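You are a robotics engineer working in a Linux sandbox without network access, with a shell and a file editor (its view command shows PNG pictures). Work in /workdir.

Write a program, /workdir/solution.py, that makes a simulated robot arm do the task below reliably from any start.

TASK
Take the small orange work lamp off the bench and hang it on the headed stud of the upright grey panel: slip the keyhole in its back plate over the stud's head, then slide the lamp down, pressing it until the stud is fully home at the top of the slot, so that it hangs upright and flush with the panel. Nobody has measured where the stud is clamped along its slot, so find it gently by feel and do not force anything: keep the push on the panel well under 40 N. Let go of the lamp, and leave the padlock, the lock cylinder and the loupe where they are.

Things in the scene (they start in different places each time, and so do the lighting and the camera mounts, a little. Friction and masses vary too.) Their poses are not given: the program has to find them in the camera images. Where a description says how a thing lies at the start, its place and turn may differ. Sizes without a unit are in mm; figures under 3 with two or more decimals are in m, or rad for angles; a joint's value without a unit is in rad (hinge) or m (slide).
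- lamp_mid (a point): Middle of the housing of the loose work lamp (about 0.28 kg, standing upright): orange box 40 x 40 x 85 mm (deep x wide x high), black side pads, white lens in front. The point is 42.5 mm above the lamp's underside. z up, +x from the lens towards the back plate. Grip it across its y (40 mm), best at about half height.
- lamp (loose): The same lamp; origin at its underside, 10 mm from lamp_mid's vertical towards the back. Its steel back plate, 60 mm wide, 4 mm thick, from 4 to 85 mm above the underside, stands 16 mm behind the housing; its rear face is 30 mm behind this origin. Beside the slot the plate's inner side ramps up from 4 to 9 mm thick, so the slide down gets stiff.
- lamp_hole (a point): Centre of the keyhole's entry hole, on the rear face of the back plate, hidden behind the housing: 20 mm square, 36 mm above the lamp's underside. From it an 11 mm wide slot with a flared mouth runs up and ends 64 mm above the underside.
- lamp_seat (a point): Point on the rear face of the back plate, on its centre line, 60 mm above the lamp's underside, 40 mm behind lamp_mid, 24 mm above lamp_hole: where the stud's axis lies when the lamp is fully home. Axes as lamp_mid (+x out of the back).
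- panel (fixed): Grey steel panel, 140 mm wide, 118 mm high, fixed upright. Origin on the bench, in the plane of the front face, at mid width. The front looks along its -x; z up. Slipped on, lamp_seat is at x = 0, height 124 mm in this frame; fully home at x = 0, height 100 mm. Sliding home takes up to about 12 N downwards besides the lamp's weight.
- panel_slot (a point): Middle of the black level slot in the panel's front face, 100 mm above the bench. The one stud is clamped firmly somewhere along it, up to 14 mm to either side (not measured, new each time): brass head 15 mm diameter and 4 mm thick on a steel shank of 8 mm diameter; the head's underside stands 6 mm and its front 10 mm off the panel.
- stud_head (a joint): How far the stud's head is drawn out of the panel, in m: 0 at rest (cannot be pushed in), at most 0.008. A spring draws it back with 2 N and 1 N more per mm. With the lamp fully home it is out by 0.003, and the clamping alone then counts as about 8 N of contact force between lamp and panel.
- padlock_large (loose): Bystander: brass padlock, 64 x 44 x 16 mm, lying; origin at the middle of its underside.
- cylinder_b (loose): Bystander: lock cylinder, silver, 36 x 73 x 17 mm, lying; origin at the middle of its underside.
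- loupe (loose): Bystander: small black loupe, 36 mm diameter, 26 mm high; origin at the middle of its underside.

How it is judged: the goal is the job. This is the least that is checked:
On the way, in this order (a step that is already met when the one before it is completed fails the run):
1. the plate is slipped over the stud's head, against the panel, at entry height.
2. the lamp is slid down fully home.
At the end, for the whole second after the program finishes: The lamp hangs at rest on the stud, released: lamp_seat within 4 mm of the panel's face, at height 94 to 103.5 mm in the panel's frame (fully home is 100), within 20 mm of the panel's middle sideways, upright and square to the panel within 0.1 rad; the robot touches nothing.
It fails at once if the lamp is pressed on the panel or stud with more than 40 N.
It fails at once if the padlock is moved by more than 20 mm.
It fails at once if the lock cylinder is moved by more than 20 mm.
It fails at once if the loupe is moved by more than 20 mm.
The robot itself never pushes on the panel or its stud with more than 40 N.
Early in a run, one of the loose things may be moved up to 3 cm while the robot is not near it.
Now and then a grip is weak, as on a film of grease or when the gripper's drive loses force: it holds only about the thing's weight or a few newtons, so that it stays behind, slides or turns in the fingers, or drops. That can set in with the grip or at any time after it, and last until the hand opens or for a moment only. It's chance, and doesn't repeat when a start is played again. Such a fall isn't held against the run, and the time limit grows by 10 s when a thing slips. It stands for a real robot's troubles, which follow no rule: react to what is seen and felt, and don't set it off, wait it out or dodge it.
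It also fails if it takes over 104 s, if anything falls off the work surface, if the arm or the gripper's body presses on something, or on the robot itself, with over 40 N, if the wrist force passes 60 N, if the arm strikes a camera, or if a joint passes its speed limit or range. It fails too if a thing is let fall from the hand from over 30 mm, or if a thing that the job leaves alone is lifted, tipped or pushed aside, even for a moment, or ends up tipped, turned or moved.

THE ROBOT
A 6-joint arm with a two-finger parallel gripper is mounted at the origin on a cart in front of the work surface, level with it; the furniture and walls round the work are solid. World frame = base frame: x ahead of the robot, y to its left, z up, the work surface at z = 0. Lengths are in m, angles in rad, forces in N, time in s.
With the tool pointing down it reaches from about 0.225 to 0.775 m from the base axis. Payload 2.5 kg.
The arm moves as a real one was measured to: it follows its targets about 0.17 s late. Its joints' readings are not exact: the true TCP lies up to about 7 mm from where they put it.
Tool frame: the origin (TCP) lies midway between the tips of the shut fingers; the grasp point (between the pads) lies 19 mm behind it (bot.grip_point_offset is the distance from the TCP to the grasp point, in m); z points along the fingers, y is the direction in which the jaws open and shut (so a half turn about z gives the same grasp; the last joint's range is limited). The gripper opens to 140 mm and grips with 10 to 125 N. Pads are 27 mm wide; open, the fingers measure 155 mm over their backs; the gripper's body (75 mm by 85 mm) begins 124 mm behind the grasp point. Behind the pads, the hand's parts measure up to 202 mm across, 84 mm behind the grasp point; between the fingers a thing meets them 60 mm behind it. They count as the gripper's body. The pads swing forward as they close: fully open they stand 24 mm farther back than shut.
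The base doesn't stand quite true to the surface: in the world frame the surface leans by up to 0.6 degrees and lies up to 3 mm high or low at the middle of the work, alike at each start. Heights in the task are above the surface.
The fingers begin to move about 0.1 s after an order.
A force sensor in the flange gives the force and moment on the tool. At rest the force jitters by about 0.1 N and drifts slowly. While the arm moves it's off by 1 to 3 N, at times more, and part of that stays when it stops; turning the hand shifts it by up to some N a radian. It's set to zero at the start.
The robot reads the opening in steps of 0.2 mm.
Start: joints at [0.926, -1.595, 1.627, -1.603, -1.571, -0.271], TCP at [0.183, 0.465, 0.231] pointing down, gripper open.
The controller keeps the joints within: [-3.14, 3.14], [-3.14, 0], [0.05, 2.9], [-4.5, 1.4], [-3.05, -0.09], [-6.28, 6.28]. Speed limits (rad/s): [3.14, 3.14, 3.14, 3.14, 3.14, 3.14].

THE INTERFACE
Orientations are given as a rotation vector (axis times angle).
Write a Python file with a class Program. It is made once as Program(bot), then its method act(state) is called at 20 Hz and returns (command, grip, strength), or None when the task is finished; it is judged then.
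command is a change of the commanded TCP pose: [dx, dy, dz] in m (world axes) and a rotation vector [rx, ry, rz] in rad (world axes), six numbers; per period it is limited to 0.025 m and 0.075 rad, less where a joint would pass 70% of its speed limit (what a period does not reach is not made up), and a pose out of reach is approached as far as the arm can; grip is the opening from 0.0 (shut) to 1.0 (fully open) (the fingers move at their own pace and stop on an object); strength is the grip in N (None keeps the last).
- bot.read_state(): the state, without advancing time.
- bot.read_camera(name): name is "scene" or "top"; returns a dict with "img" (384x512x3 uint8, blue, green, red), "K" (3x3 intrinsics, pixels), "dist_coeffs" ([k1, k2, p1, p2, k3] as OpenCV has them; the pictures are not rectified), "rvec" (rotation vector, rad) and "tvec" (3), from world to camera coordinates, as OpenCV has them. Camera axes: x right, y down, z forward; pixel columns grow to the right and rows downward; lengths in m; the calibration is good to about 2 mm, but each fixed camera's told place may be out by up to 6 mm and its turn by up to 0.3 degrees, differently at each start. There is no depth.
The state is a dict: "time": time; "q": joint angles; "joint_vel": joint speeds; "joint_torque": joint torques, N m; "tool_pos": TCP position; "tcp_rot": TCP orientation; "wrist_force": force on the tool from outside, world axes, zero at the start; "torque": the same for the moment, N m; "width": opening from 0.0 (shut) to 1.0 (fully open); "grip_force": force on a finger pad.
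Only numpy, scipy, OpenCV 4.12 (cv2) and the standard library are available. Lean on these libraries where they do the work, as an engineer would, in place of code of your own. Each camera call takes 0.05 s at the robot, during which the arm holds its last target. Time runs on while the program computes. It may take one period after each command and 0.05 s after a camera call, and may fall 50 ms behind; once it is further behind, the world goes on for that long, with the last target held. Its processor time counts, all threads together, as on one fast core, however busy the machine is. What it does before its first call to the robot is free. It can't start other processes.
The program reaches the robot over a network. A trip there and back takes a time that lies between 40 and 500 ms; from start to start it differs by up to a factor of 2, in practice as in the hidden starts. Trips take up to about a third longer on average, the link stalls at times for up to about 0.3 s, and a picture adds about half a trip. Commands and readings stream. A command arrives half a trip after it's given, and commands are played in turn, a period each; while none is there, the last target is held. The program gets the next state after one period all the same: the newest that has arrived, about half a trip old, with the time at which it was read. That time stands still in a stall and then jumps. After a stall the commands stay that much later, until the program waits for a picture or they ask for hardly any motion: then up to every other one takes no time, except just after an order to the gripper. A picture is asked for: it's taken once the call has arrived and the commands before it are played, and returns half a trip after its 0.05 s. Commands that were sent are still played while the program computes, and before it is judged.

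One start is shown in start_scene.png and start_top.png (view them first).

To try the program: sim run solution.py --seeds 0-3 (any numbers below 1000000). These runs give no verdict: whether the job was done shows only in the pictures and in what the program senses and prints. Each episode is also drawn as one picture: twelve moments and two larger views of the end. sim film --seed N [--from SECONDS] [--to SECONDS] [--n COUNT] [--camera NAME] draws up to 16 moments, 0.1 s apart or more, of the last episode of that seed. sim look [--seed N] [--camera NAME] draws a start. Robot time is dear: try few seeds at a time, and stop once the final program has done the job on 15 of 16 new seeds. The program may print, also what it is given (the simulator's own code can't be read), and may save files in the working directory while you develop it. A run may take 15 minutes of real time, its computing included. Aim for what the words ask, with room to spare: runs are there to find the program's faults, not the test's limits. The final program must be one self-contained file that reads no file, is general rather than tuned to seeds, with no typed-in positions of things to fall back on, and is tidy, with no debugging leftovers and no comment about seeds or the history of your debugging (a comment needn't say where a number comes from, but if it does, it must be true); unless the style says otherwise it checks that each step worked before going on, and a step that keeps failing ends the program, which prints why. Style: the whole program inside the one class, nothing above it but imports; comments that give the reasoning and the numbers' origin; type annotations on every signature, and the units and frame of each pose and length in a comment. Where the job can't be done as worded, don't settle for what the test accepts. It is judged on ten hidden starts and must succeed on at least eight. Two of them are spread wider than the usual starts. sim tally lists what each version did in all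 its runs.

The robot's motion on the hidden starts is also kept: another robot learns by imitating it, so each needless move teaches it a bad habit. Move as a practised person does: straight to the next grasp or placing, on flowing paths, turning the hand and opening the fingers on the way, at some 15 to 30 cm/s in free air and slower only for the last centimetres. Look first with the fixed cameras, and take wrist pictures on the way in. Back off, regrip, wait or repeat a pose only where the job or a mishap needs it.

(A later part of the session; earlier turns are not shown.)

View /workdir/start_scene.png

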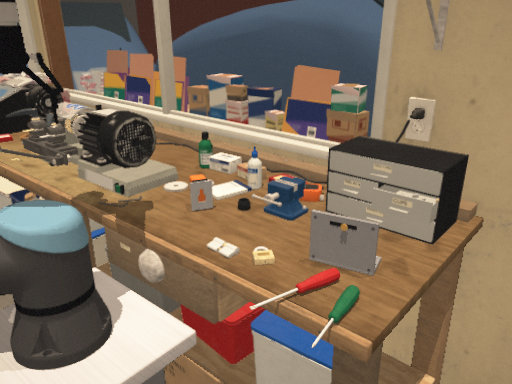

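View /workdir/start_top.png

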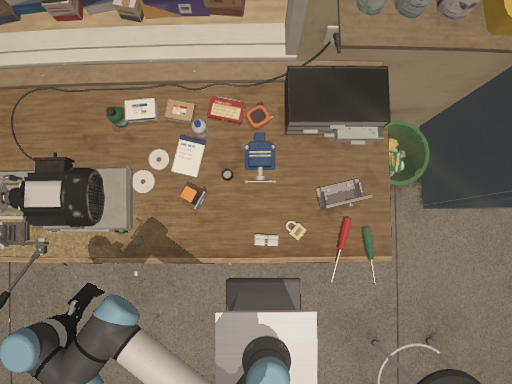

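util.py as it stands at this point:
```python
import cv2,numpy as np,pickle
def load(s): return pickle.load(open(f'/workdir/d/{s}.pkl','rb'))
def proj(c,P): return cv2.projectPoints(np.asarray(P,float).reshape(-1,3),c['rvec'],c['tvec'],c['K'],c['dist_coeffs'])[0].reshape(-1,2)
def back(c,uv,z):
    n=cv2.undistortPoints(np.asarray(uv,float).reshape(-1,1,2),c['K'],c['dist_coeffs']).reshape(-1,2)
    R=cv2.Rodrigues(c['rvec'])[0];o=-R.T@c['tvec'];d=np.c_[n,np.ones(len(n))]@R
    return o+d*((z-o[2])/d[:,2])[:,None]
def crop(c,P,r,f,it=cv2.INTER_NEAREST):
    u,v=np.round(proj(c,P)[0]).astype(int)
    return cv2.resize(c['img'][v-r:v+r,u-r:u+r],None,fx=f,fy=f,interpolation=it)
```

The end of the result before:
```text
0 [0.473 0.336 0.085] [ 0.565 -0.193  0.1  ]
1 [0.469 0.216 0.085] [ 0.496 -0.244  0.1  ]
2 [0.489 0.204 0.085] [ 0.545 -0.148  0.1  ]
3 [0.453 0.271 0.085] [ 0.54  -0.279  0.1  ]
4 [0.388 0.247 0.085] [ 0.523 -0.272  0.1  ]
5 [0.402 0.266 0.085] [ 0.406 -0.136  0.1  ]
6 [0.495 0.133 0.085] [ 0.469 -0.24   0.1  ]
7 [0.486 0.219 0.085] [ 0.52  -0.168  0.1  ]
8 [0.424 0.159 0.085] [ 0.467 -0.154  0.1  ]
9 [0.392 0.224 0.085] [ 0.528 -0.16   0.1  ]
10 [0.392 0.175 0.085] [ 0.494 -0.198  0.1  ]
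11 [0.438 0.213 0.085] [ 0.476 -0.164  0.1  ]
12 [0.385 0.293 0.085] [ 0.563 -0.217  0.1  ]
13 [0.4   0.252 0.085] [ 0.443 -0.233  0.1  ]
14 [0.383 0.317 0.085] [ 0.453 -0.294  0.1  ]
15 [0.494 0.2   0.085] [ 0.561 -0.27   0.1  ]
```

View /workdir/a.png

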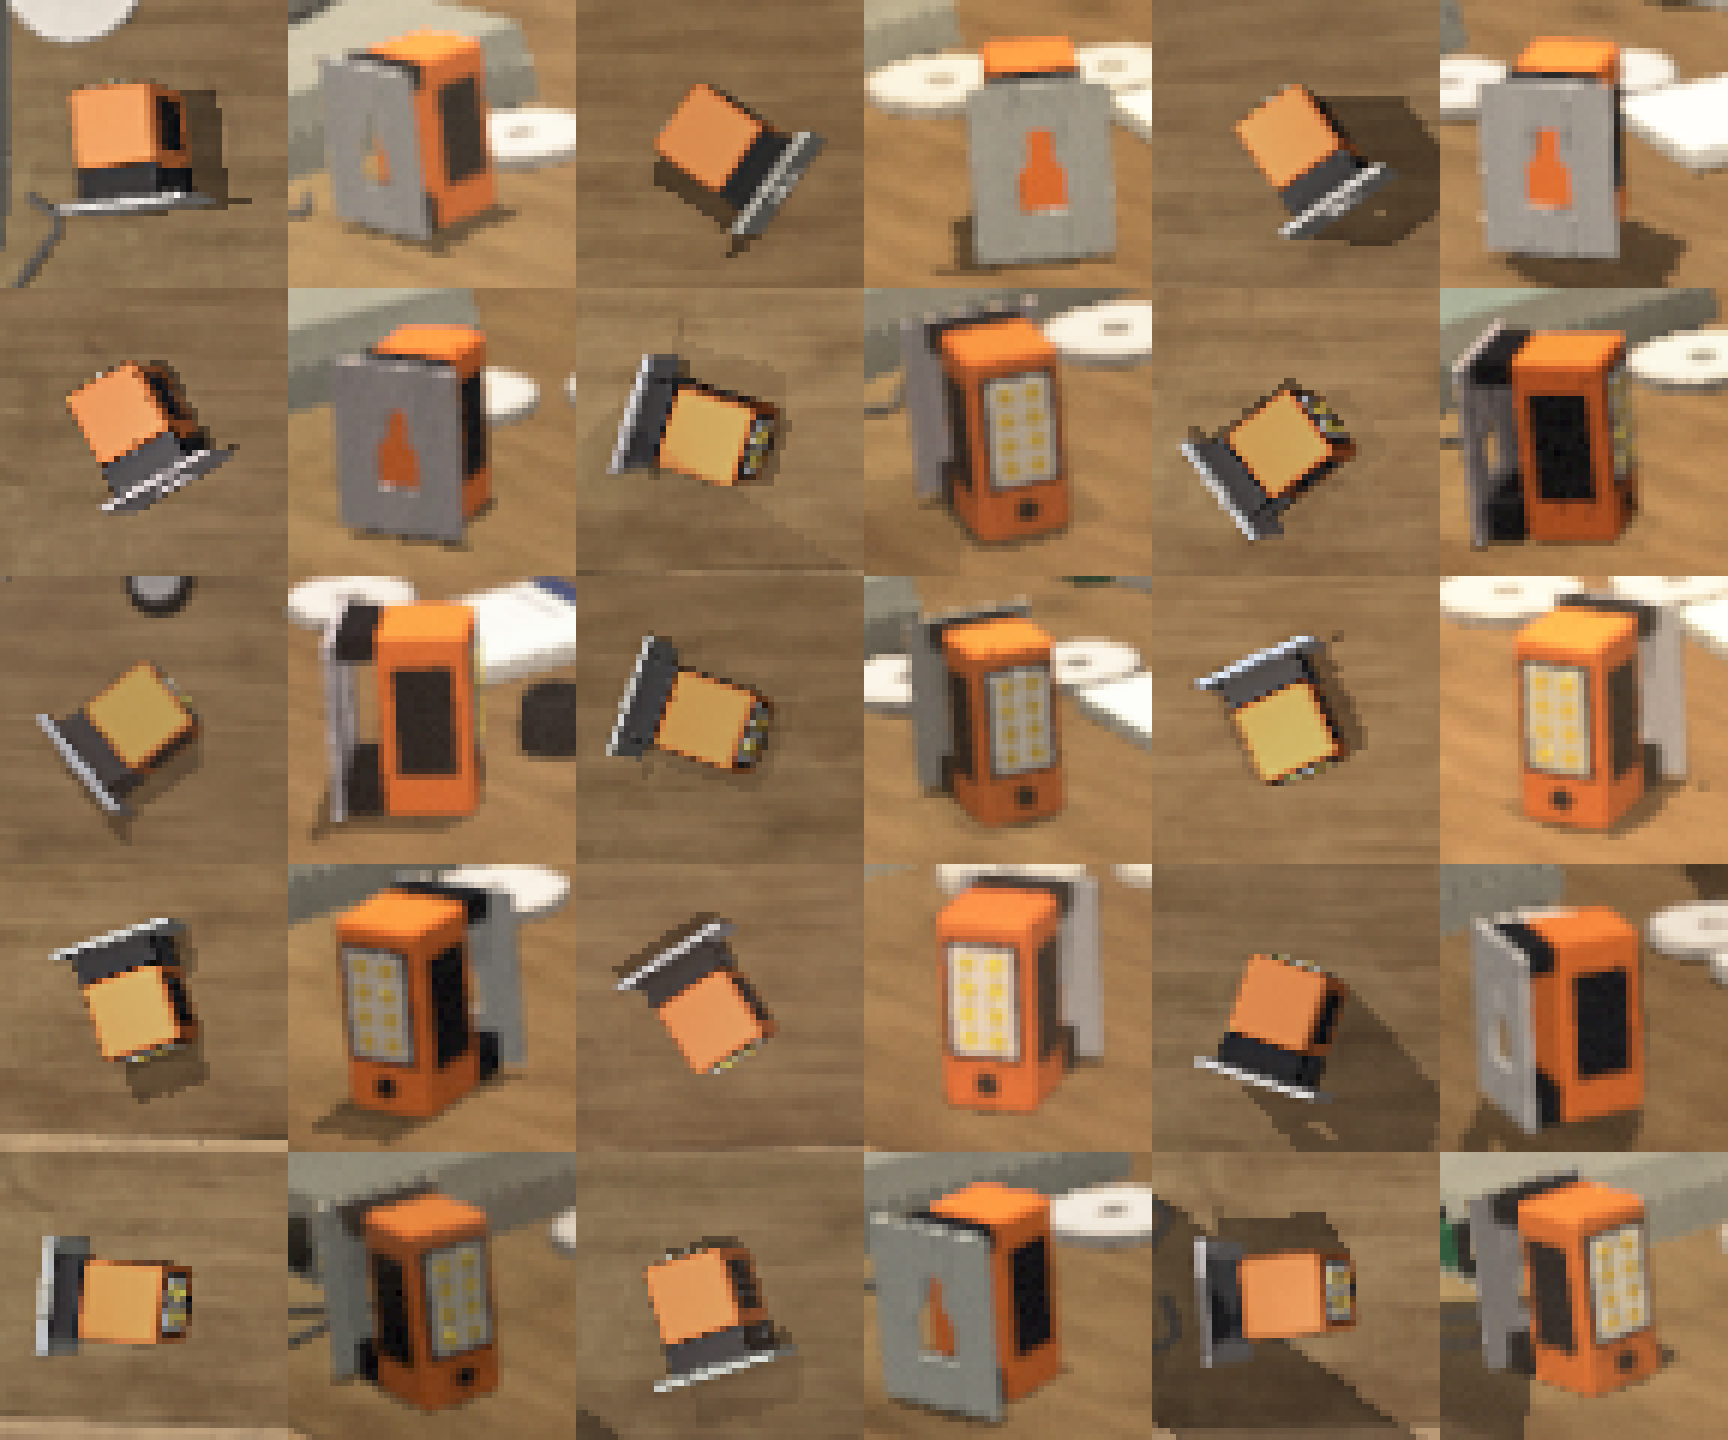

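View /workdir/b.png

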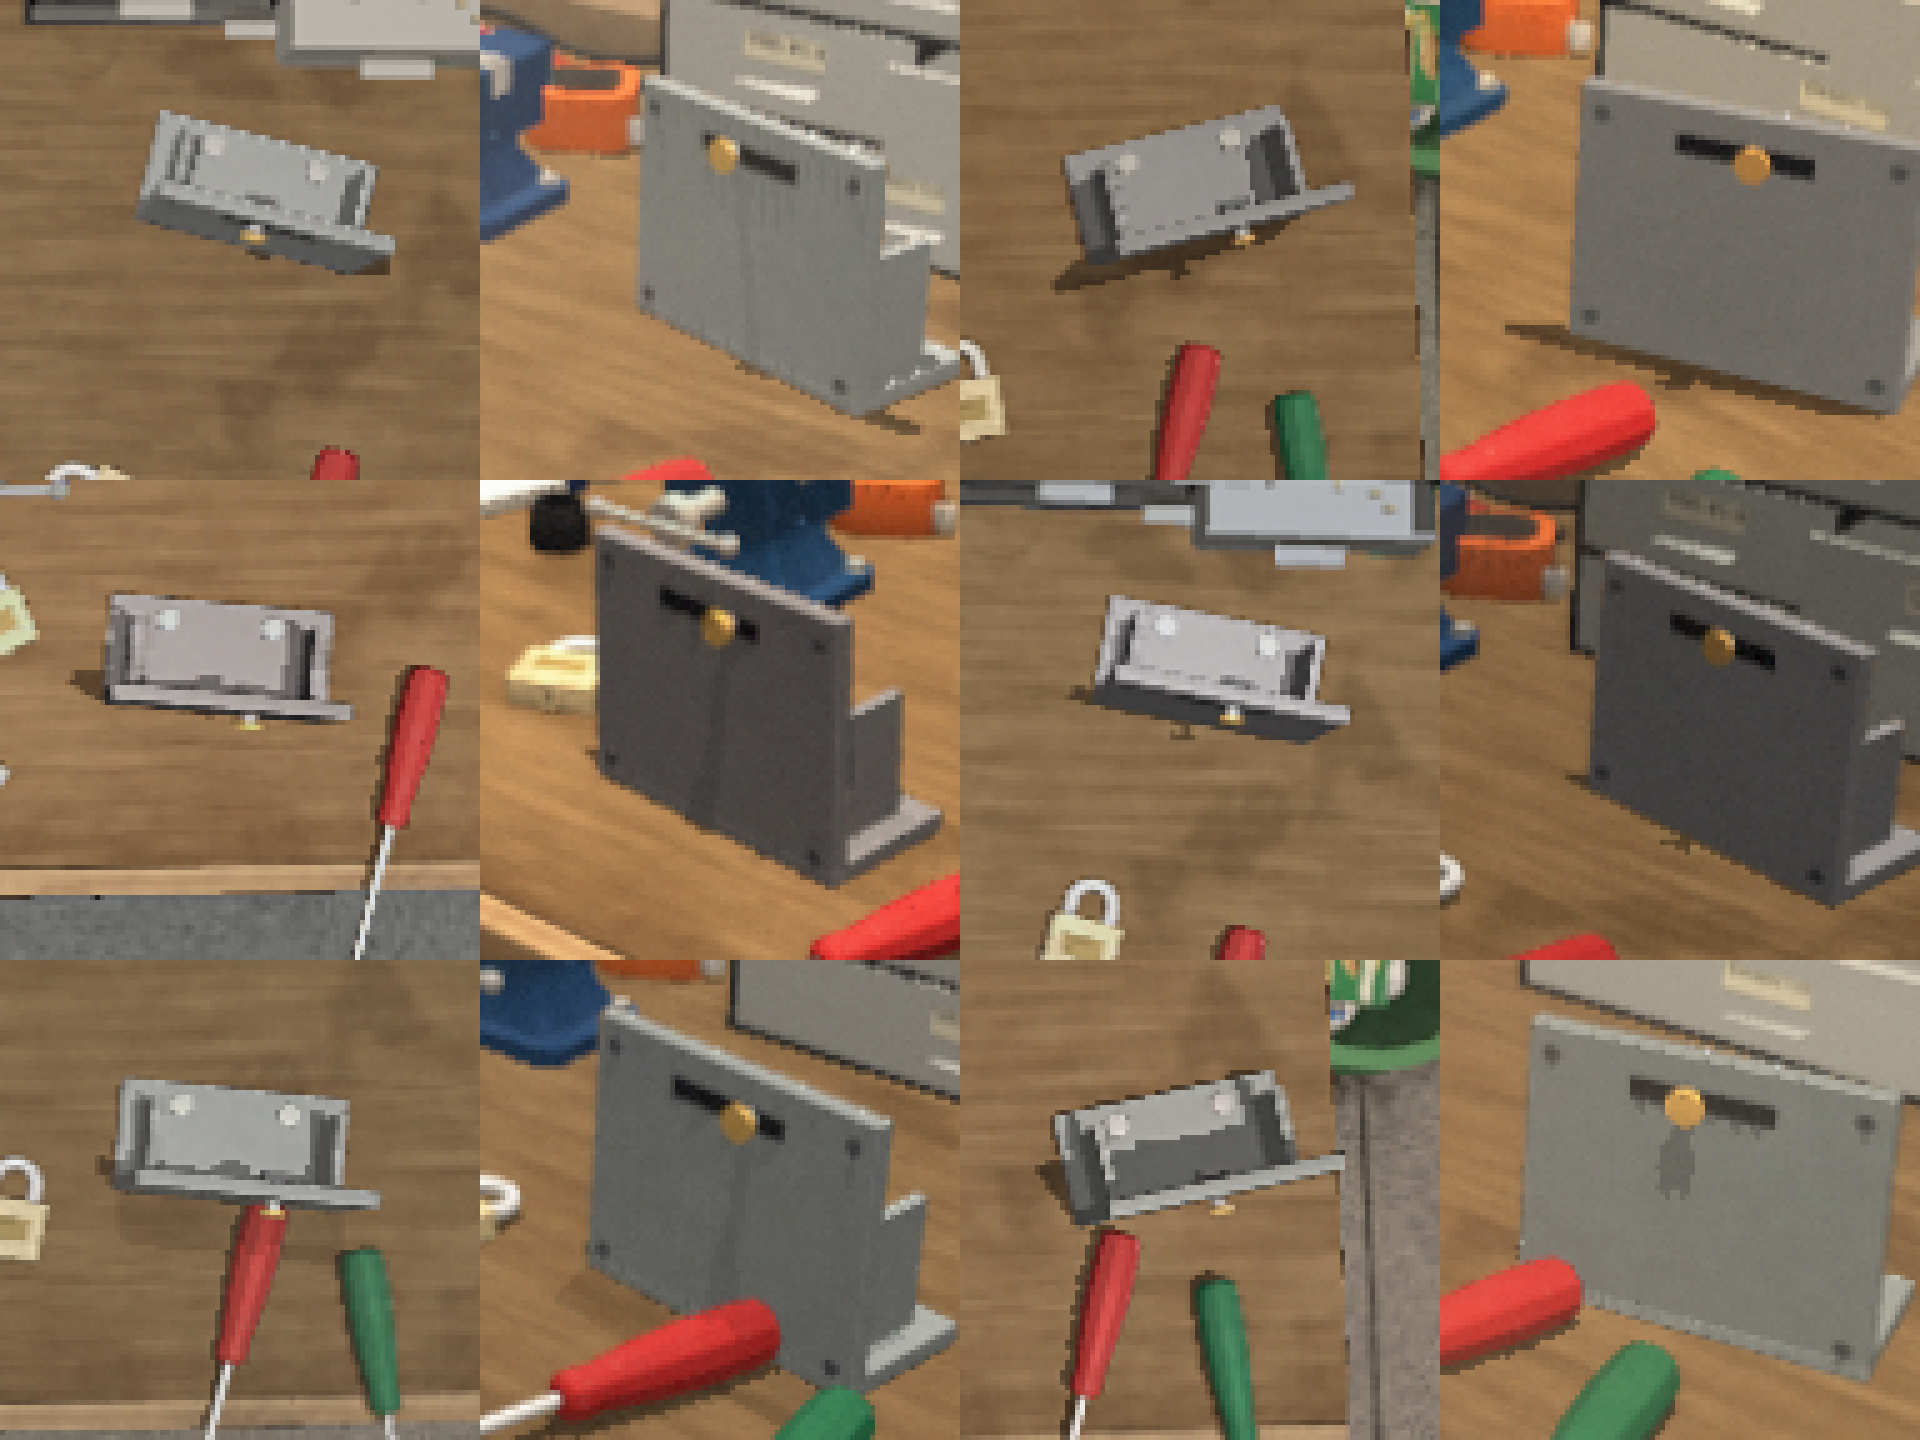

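```bash
cd /workdir; cat > vis.py <<'E'
import cv2, numpy as np
from scipy.spatial.transform import Rotation as Rot
cv2.setNumThreads(1)
COL=dict(orange=(40,110,225),black=(45,42,45),steel=(135,135,138),lens=(150,185,195),brass=(60,150,205),hole=(40,100,200),screw=(70,70,70))
def box(layer,x,y,z,mat,only=None):
    lim=np.array([x,y,z],float);F=[]
    for a in range(3):
        for s in (0,1):
            if only and only!=(a,s): continue
            q=np.zeros((4,3));q[:,a]=lim[a,s];q[:,(a+1)%3]=lim[(a+1)%3,[0,1,1,0]];q[:,(a+2)%3]=lim[(a+2)%3,[0,0,1,1]]
            F.append((layer,q/1000,np.eye(3)[a]*(2*s-1),mat))
    return F
def disc(x,y,z,r,mat):
    a=np.arange(12)*np.pi/6
    return [(x,np.c_[np.full(12,x),y+r*np.cos(a),z+r*np.sin(a)]/1000,np.array([-1.,0,0]),mat)]
LD=dict(sw=20,st0=75,st1=85,sb0=4,sb1=24,px=13,pz0=18,pz1=66,lw=15,lz0=25,lz1=75,lt=2,hw=20,hh=85,hd=20,pw=30)
def lamp(d=LD):
    g=lambda k:(-d[k],d[k])
    F=box(0,g('hd'),g('hw'),(0,d['hh']),'orange')
    F+=box(0,g('px'),(-20.3,20.3),(d['pz0'],d['pz1']),'black',(1,0))+box(0,g('px'),(-20.3,20.3),(d['pz0'],d['pz1']),'black',(1,1))
    F+=box(0,(-20-d['lt'],-20),g('lw'),(d['lz0'],d['lz1']),'lens',(0,0))
    F+=box(28,(20,36),g('sw'),(d['sb0'],d['sb1']),'black')+box(28,(20,36),g('sw'),(d['st0'],d['st1']),'black')
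    F+=box(38,(36,40),g('pw'),(4,85),'steel')
    F+=box(38,(36,40),(-10,10),(26,48),'hole',(0,1))+box(38,(36,40),(-5.5,5.5),(48,64),'hole',(0,1))
    return pack(F)
PD=dict(t=8,fx=58,fz=8,fw=70,g0=56,g1=62,gx=45,gz=60,sw=27,sh=4,cy=60,c0=10,c1=108,cr=3.5,w=70,h=118,r=7.5)
def panel(stud,d=PD):
    F=box(4,(0,d['t']),(-d['w'],d['w']),(0,d['h']),'steel')
    F+=box(4,(0,1),(-d['sw'],d['sw']),(100-d['sh'],100+d['sh']),'black',(0,0))
    for y in(-d['cy'],d['cy']):
        for z in(d['c0'],d['c1']): F+=disc(-.5,y,z,d['cr'],'screw')
    F+=box(30,(d['t'],d['fx']),(-d['fw'],d['fw']),(0,d['fz']),'steel')
    for y in((-d['g1'],-d['g0']),(d['g0'],d['g1'])): F+=box(30,(d['t'],d['gx']),y,(d['fz'],d['gz']),'steel')
    s=stud*1000
    F+=box(-3,(-6,0),(s-3.5,s+3.5),(96.5,103.5),'steel')
    for x in(-6,-8,-10):F+=disc(x,s,100,d['r'],'brass')
    return pack(F)
def pack(F):
    return dict(layer=np.array([f[0] for f in F])/1000,V=np.vstack([f[1] for f in F]),idx=np.cumsum([0]+[len(f[1]) for f in F]),N=np.array([f[2] for f in F]),col=np.array([COL[f[3]] for f in F],float))
def mkcam(c):
    R=cv2.Rodrigues(c['rvec'])[0]
    return dict(c,R=R,o=-R.T@c['tvec'],shift=np.zeros(2),f=c['img'].astype(np.float32))
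def project(c,P):
    q=P@c['R'].T+c['tvec'];n=q[:,:2]/q[:,2:];k=c['dist_coeffs'];r2=(n*n).sum(1)[:,None]
    return n*(1+k[0]*r2)*c['K'][0,0]+c['K'][:2,2]+c['shift']
def labels(m,R,p,c,roi,S,sh=0):
    x0,y0,x1,y1=roi
    uv=np.round(((project(c,m['V']@R.T+p)+sh-(x0,y0)+.5)*S-.5)*16).astype(np.int32)
    e=R.T@(c['o']-p)
    vis=((e-m['V'][m['idx'][:-1]])*m['N']).sum(1)>0
    L=np.zeros(((y1-y0)*S,(x1-x0)*S),np.uint8)
    for i in np.argsort(-abs(e[0]-m['layer']),kind='stable'):
        if vis[i]: cv2.fillConvexPoly(L,uv[m['idx'][i]:m['idx'][i+1]],int(i)+1,8,4)
    return L
def getroi(m,R,p,c,pad):
    uv=project(c,m['V']@R.T+p)
    return (*np.maximum(np.floor(uv.min(0)).astype(int)-pad,0),*np.minimum(np.ceil(uv.max(0)).astype(int)+pad+1,(512,384)))
def paint(L,pal,S):
    lut=np.zeros((256,1,4),np.uint8);lut[1:len(pal)+1,0,:3]=np.clip(pal,0,255);lut[1:,0,3]=255
    im=lut.view(np.uint32).ravel().take(L).view(np.uint8).reshape(*L.shape,4)
    im=cv2.resize(im,None,fx=1/S,fy=1/S,interpolation=cv2.INTER_AREA).astype(np.float32)
    return im[...,:3],im[...,3:]/255
def fit(make,R,p,e,cams,sig,sigsh,iters=8,S=4,dbg=None,masks=None,cs=14):
    """x: dp3, drot3, e, shifts"""
    n=7+2*len(cams);sig=np.r_[sig,[sigsh]*2*len(cams)];x=np.zeros(n);step=np.r_[[.001]*3,[.025]*3,.001,[.4]*2*len(cams)]
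    free=np.flatnonzero(sig>0)
    pose=lambda x:(make(e+x[6]),Rot.from_rotvec(x[3:6]).as_matrix()@R,p+x[:3])
    for it in range(iters):
        sg=1.2 if it<iters//3 else .7
        bl=lambda a:cv2.GaussianBlur(a,(0,0),sg)
        H=np.diag(1/sig[free]**2);g=-x[free]/sig[free]**2;cost=[]
        for k,c in enumerate(cams):
            m,R1,p1=pose(x);sh=x[7+2*k:9+2*k]
            roi=getroi(m,R1,p1,dict(c,shift=c['shift']+sh),5);x0,y0,x1,y1=roi;I=c['f'][y0:y1,x0:x1];h,w=I.shape[:2]
            L=labels(m,R1,p1,c,roi,S,sh);nl=len(m['col'])+1
            pix=(np.arange(h*S)//S*w)[:,None]+np.arange(w*S)//S
            C=np.bincount((pix*nl+L).ravel(),minlength=h*w*nl).reshape(h*w,nl).astype(np.float32)/S**2
            ok=np.ones((h,w),np.float32) if masks is None else masks[k][y0:y1,x0:x1]
            out=cv2.erode((C[:,0]>.99).reshape(h,w).astype(np.float32),cv2.getStructuringElement(cv2.MORPH_CROSS,(3,3)))
            B=cv2.GaussianBlur(I*out[...,None],(0,0),1.3)/(cv2.GaussianBlur(out,(0,0),1.3)[...,None]+1e-9)
            used=np.flatnonzero(C[:,1:].any(0));A=bl(C[:,used+1].reshape(h,w,-1)).reshape(h*w,-1)
            Ib=bl(I);T=(Ib-bl(B*C[:,0].reshape(h,w,1))).reshape(-1,3)
            W=ok.ravel();pal=m['col'].copy()
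            for _ in range(3):
                Aw=A*W[:,None];pal[used]=np.linalg.solve(Aw.T@A+.05*np.eye(len(used)),Aw.T@T+.05*m['col'][used]).clip(0,255)
                r=T-A@pal[used];r2=(r*r).mean(1);W=ok.ravel()/(1+r2/cs**2)**2
            def im(x):
                f,a=paint(labels(*pose(x),c,roi,S,x[7+2*k:9+2*k]),pal,S);return f+(1-a)*B
            J=np.zeros((len(free),h*w*3))
            for j,i in enumerate(free):
                if i>=7 and (i-7)//2!=k: continue
                d=np.eye(n)[i]*step[i];J[j]=bl(im(x+d)-im(x-d)).ravel()/(2*step[i])
            Jw=J*np.repeat(W,3)/30**2;H+=Jw@J.T;g+=Jw@r.ravel()
            ins=(C[:,0]<1)*ok.ravel();cost.append(float((ins*r2/(r2+cs**2)).sum()/max(ins.sum(),1)))
            if dbg is not None and it==iters-1: dbg.append((I,im(x),W.reshape(h,w)))
        x[free]+=1.3*np.linalg.solve(H,g)
    m,R1,p1=pose(x)
    return R1,p1,e+x[6],x[7:].reshape(-1,2),cost
def feat(im):
    b,g,r=cv2.split(im);s=r+g+b
    return cv2.merge([3*(r-b)/(s+40),.35*np.log(s+40)])
def match(m,R,p,c,rad):
    roi=getroi(m,R,p,c,2);x0,y0,x1,y1=roi
    f,a=paint(labels(m,R,p,c,roi,2),m['col'],2)
    T=feat(f+(1-a)*np.float32((75,110,145)))
    if 'F' not in c: c['F']=cv2.copyMakeBorder(feat(c['f']),40,40,40,40,cv2.BORDER_REPLICATE)
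    I=c['F'][y0+40-rad:y1+40+rad,x0+40-rad:x1+40+rad]
    s=cv2.matchTemplate(I,T,cv2.TM_CCOEFF_NORMED);_,v,_,l=cv2.minMaxLoc(s)
    return v,np.array(l)-rad
def show(dbg,f=5,sz=None):
    o=[]
    for I,M,W in dbg:
        a=np.hstack([I,M,np.dstack([W*255]*3)]).clip(0,255).astype(np.uint8);o.append(cv2.resize(a,None,fx=f,fy=f,interpolation=cv2.INTER_NEAREST))
    return o
def tile(ims,nc):
    h=max(i.shape[0] for i in ims);w=max(i.shape[1] for i in ims);o=np.zeros((h*((len(ims)+nc-1)//nc),w*nc,3),np.uint8)
    for k,i in enumerate(ims): o[k//nc*h:k//nc*h+i.shape[0],k%nc*w:k%nc*w+i.shape[1]]=i
    return o
E
cat > t1.py <<'E'
import os;os.environ['OMP_NUM_THREADS']='1';os.environ['OPENBLAS_NUM_THREADS']='1'
from vis import *;from util import *;import time,functools
Rz=lambda a:Rot.from_euler('z',a).as_matrix()
LM=lamp();pm=functools.lru_cache(64)(panel)
def peaks(s,n,r):
    s=s.copy();o=[]
    for _ in range(n):
        _,v,_,l=cv2.minMaxLoc(s);o.append((v,l));cv2.circle(s,l,r,-9,-1)
    return o
res={};A=[];B=[]
for s in range(16):
    d=load(s);top,sc=mkcam(d['top']),mkcam(d['scene']);t=time.time()
    f=top['f'];o=cv2.blur(f[...,2]-f[...,0],(11,11));best=[]
    pk=peaks(o,3,15)
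    for v,l in pk:
        p=back(top,l,.085)[0]*(1,1,0)
        for a in np.arange(24)*np.pi/12:
            v1,s1=match(LM,Rz(a),p,top,3);v2,s2=match(LM,Rz(a),p,sc,6);best.append((v1+v2,a,p,s1,s2,v1,v2))
    best.sort(key=lambda b:-b[0]);b=best[0];other=max(q[0] for q in best if q[2] is not b[2]);oth2=max(q[0] for q in best if np.cos(q[1]-b[1])<.5)
    t1=time.time();dbg=[]
    R,p,_,sh,c=fit(lambda e:LM,Rz(b[1]),b[2],0,[dict(top,shift=b[3]),dict(sc,shift=b[4])],[.02,.02,.003,0,0,.3,0],2,dbg=dbg)
    print(s,'lamp',[round(v) for v,l in pk],np.round([b[5],b[6],other,oth2],2),np.degrees(b[1]).round(),Rot.from_matrix(R).as_rotvec(True).round(1),p.round(4),(sh+[b[3],b[4]]).round(1).ravel(),np.round(c,2),round(t1-t,2),round(time.time()-t1,2))
    res['l',s]=(R,p,0,sh+[b[3],b[4]]);A+=show(dbg,4)
    t=time.time();F=feat(sc['f'])[...,0];ring=np.zeros((17,17),np.float32);cv2.circle(ring,(8,8),7,1,2);ring/=ring.sum()
    o=cv2.blur(F,(5,5))-2*cv2.filter2D(abs(F),-1,ring);pk=peaks(o,3,10);best=[]
    for v,l in pk:
        h=back(sc,l,.1)[0]
        if not(.2<np.hypot(*h[:2])<.85 and h[0]>0):continue
        for a in np.radians(np.arange(-40,41,8)):
            p=h-Rz(a)@[-.01,0,.1]
            v1,s1=match(pm(0),Rz(a),p,top,9);v2,s2=match(pm(0),Rz(a),p,sc,9);best.append((v1+v2,a,p,s1,s2,v1,v2,l))
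    best.sort(key=lambda b:-b[0]);b=best[0];t1=time.time();dbg=[]
    h=back(sc,np.array(b[7])-b[4],.1)[0];e=(Rz(b[1]).T@(h-b[2]))[1]
    R,p,e1,sh,c=fit(pm,Rz(b[1]),b[2],e,[dict(top,shift=b[3]),dict(sc,shift=b[4])],[.02,.02,.003,0,0,.3,.01],2,dbg=dbg)
    print('   panel',[round(v,2) for v,l in pk],b[7]==pk[0][1],np.round([b[5],b[6]],2),np.degrees(b[1]).round(),Rot.from_matrix(R).as_rotvec(True).round(1),p.round(4),round(e,4),round(e1,4),(sh+[b[3],b[4]]).round(1).ravel(),np.round(c,2),round(t1-t,2),round(time.time()-t1,2))
    res['p',s]=(R,p,e1,sh+[b[3],b[4]]);B+=show(dbg,3)
pickle.dump(res,open('res.pkl','wb'))
cv2.imwrite('a.png',tile(A[:24],4));cv2.imwrite('b.png',tile(B[:10],2))
E
python3 t1.py
```

View /workdir/a.png

View /workdir/b.png

```text
0 lamp [141, 103, 88] [0.76 0.62 0.86 1.05] 195.0 [  -0.   -0. -172.] [ 0.4836  0.3445 -0.0019] [-0.6  1.  -1.5 -2.4] [0.17 0.18] 0.09 0.05
   panel [0.49, 0.21, 0.2] True [0.79 0.57] -16.0 [  0.    0.  -13.9] [ 5.742e-01 -1.983e-01  5.000e-04] 0.012 0.0093 [1.2 1.5 1.2 0.3] [0.15 0.07] 0.07 0.12
1 lamp [136, 102, 92] [0.79 0.79 0.87 0.87] 240.0 [  -0.    -0.  -125.7] [ 0.4725  0.2196 -0.0045] [ 0.5  0.5  3.4 -2.1] [0.1  0.13] 0.09 0.04
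   panel [0.72, 0.64, 0.21] False [0.78 0.7 ] 16.0 [ 0.   0.  12.8] [ 0.5174 -0.2586 -0.0067] -0.0036 -0.0052 [-1.8  5.2 -0.7 -1.4] [0.24 0.03] 0.05 0.12
Traceback (most recent call last):
  File "/workdir/t1.py", line 18, in <module>
    v1,s1=match(LM,Rz(a),p,top,3);v2,s2=match(LM,Rz(a),p,sc,6);best.append((v1+v2,a,p,s1,s2,v1,v2))
                                        ~~~~~^^^^^^^^^^^^^^^^^
  File "/workdir/vis.py", line 104, in match
    f,a=paint(labels(m,R,p,c,roi,2),m['col'],2)
              ~~~~~~^^^^^^^^^^^^^^^
  File "/workdir/vis.py", line 51, in labels
    L=np.zeros(((y1-y0)*S,(x1-x0)*S),np.uint8)
ValueError: negative dimensions are not allowed
```

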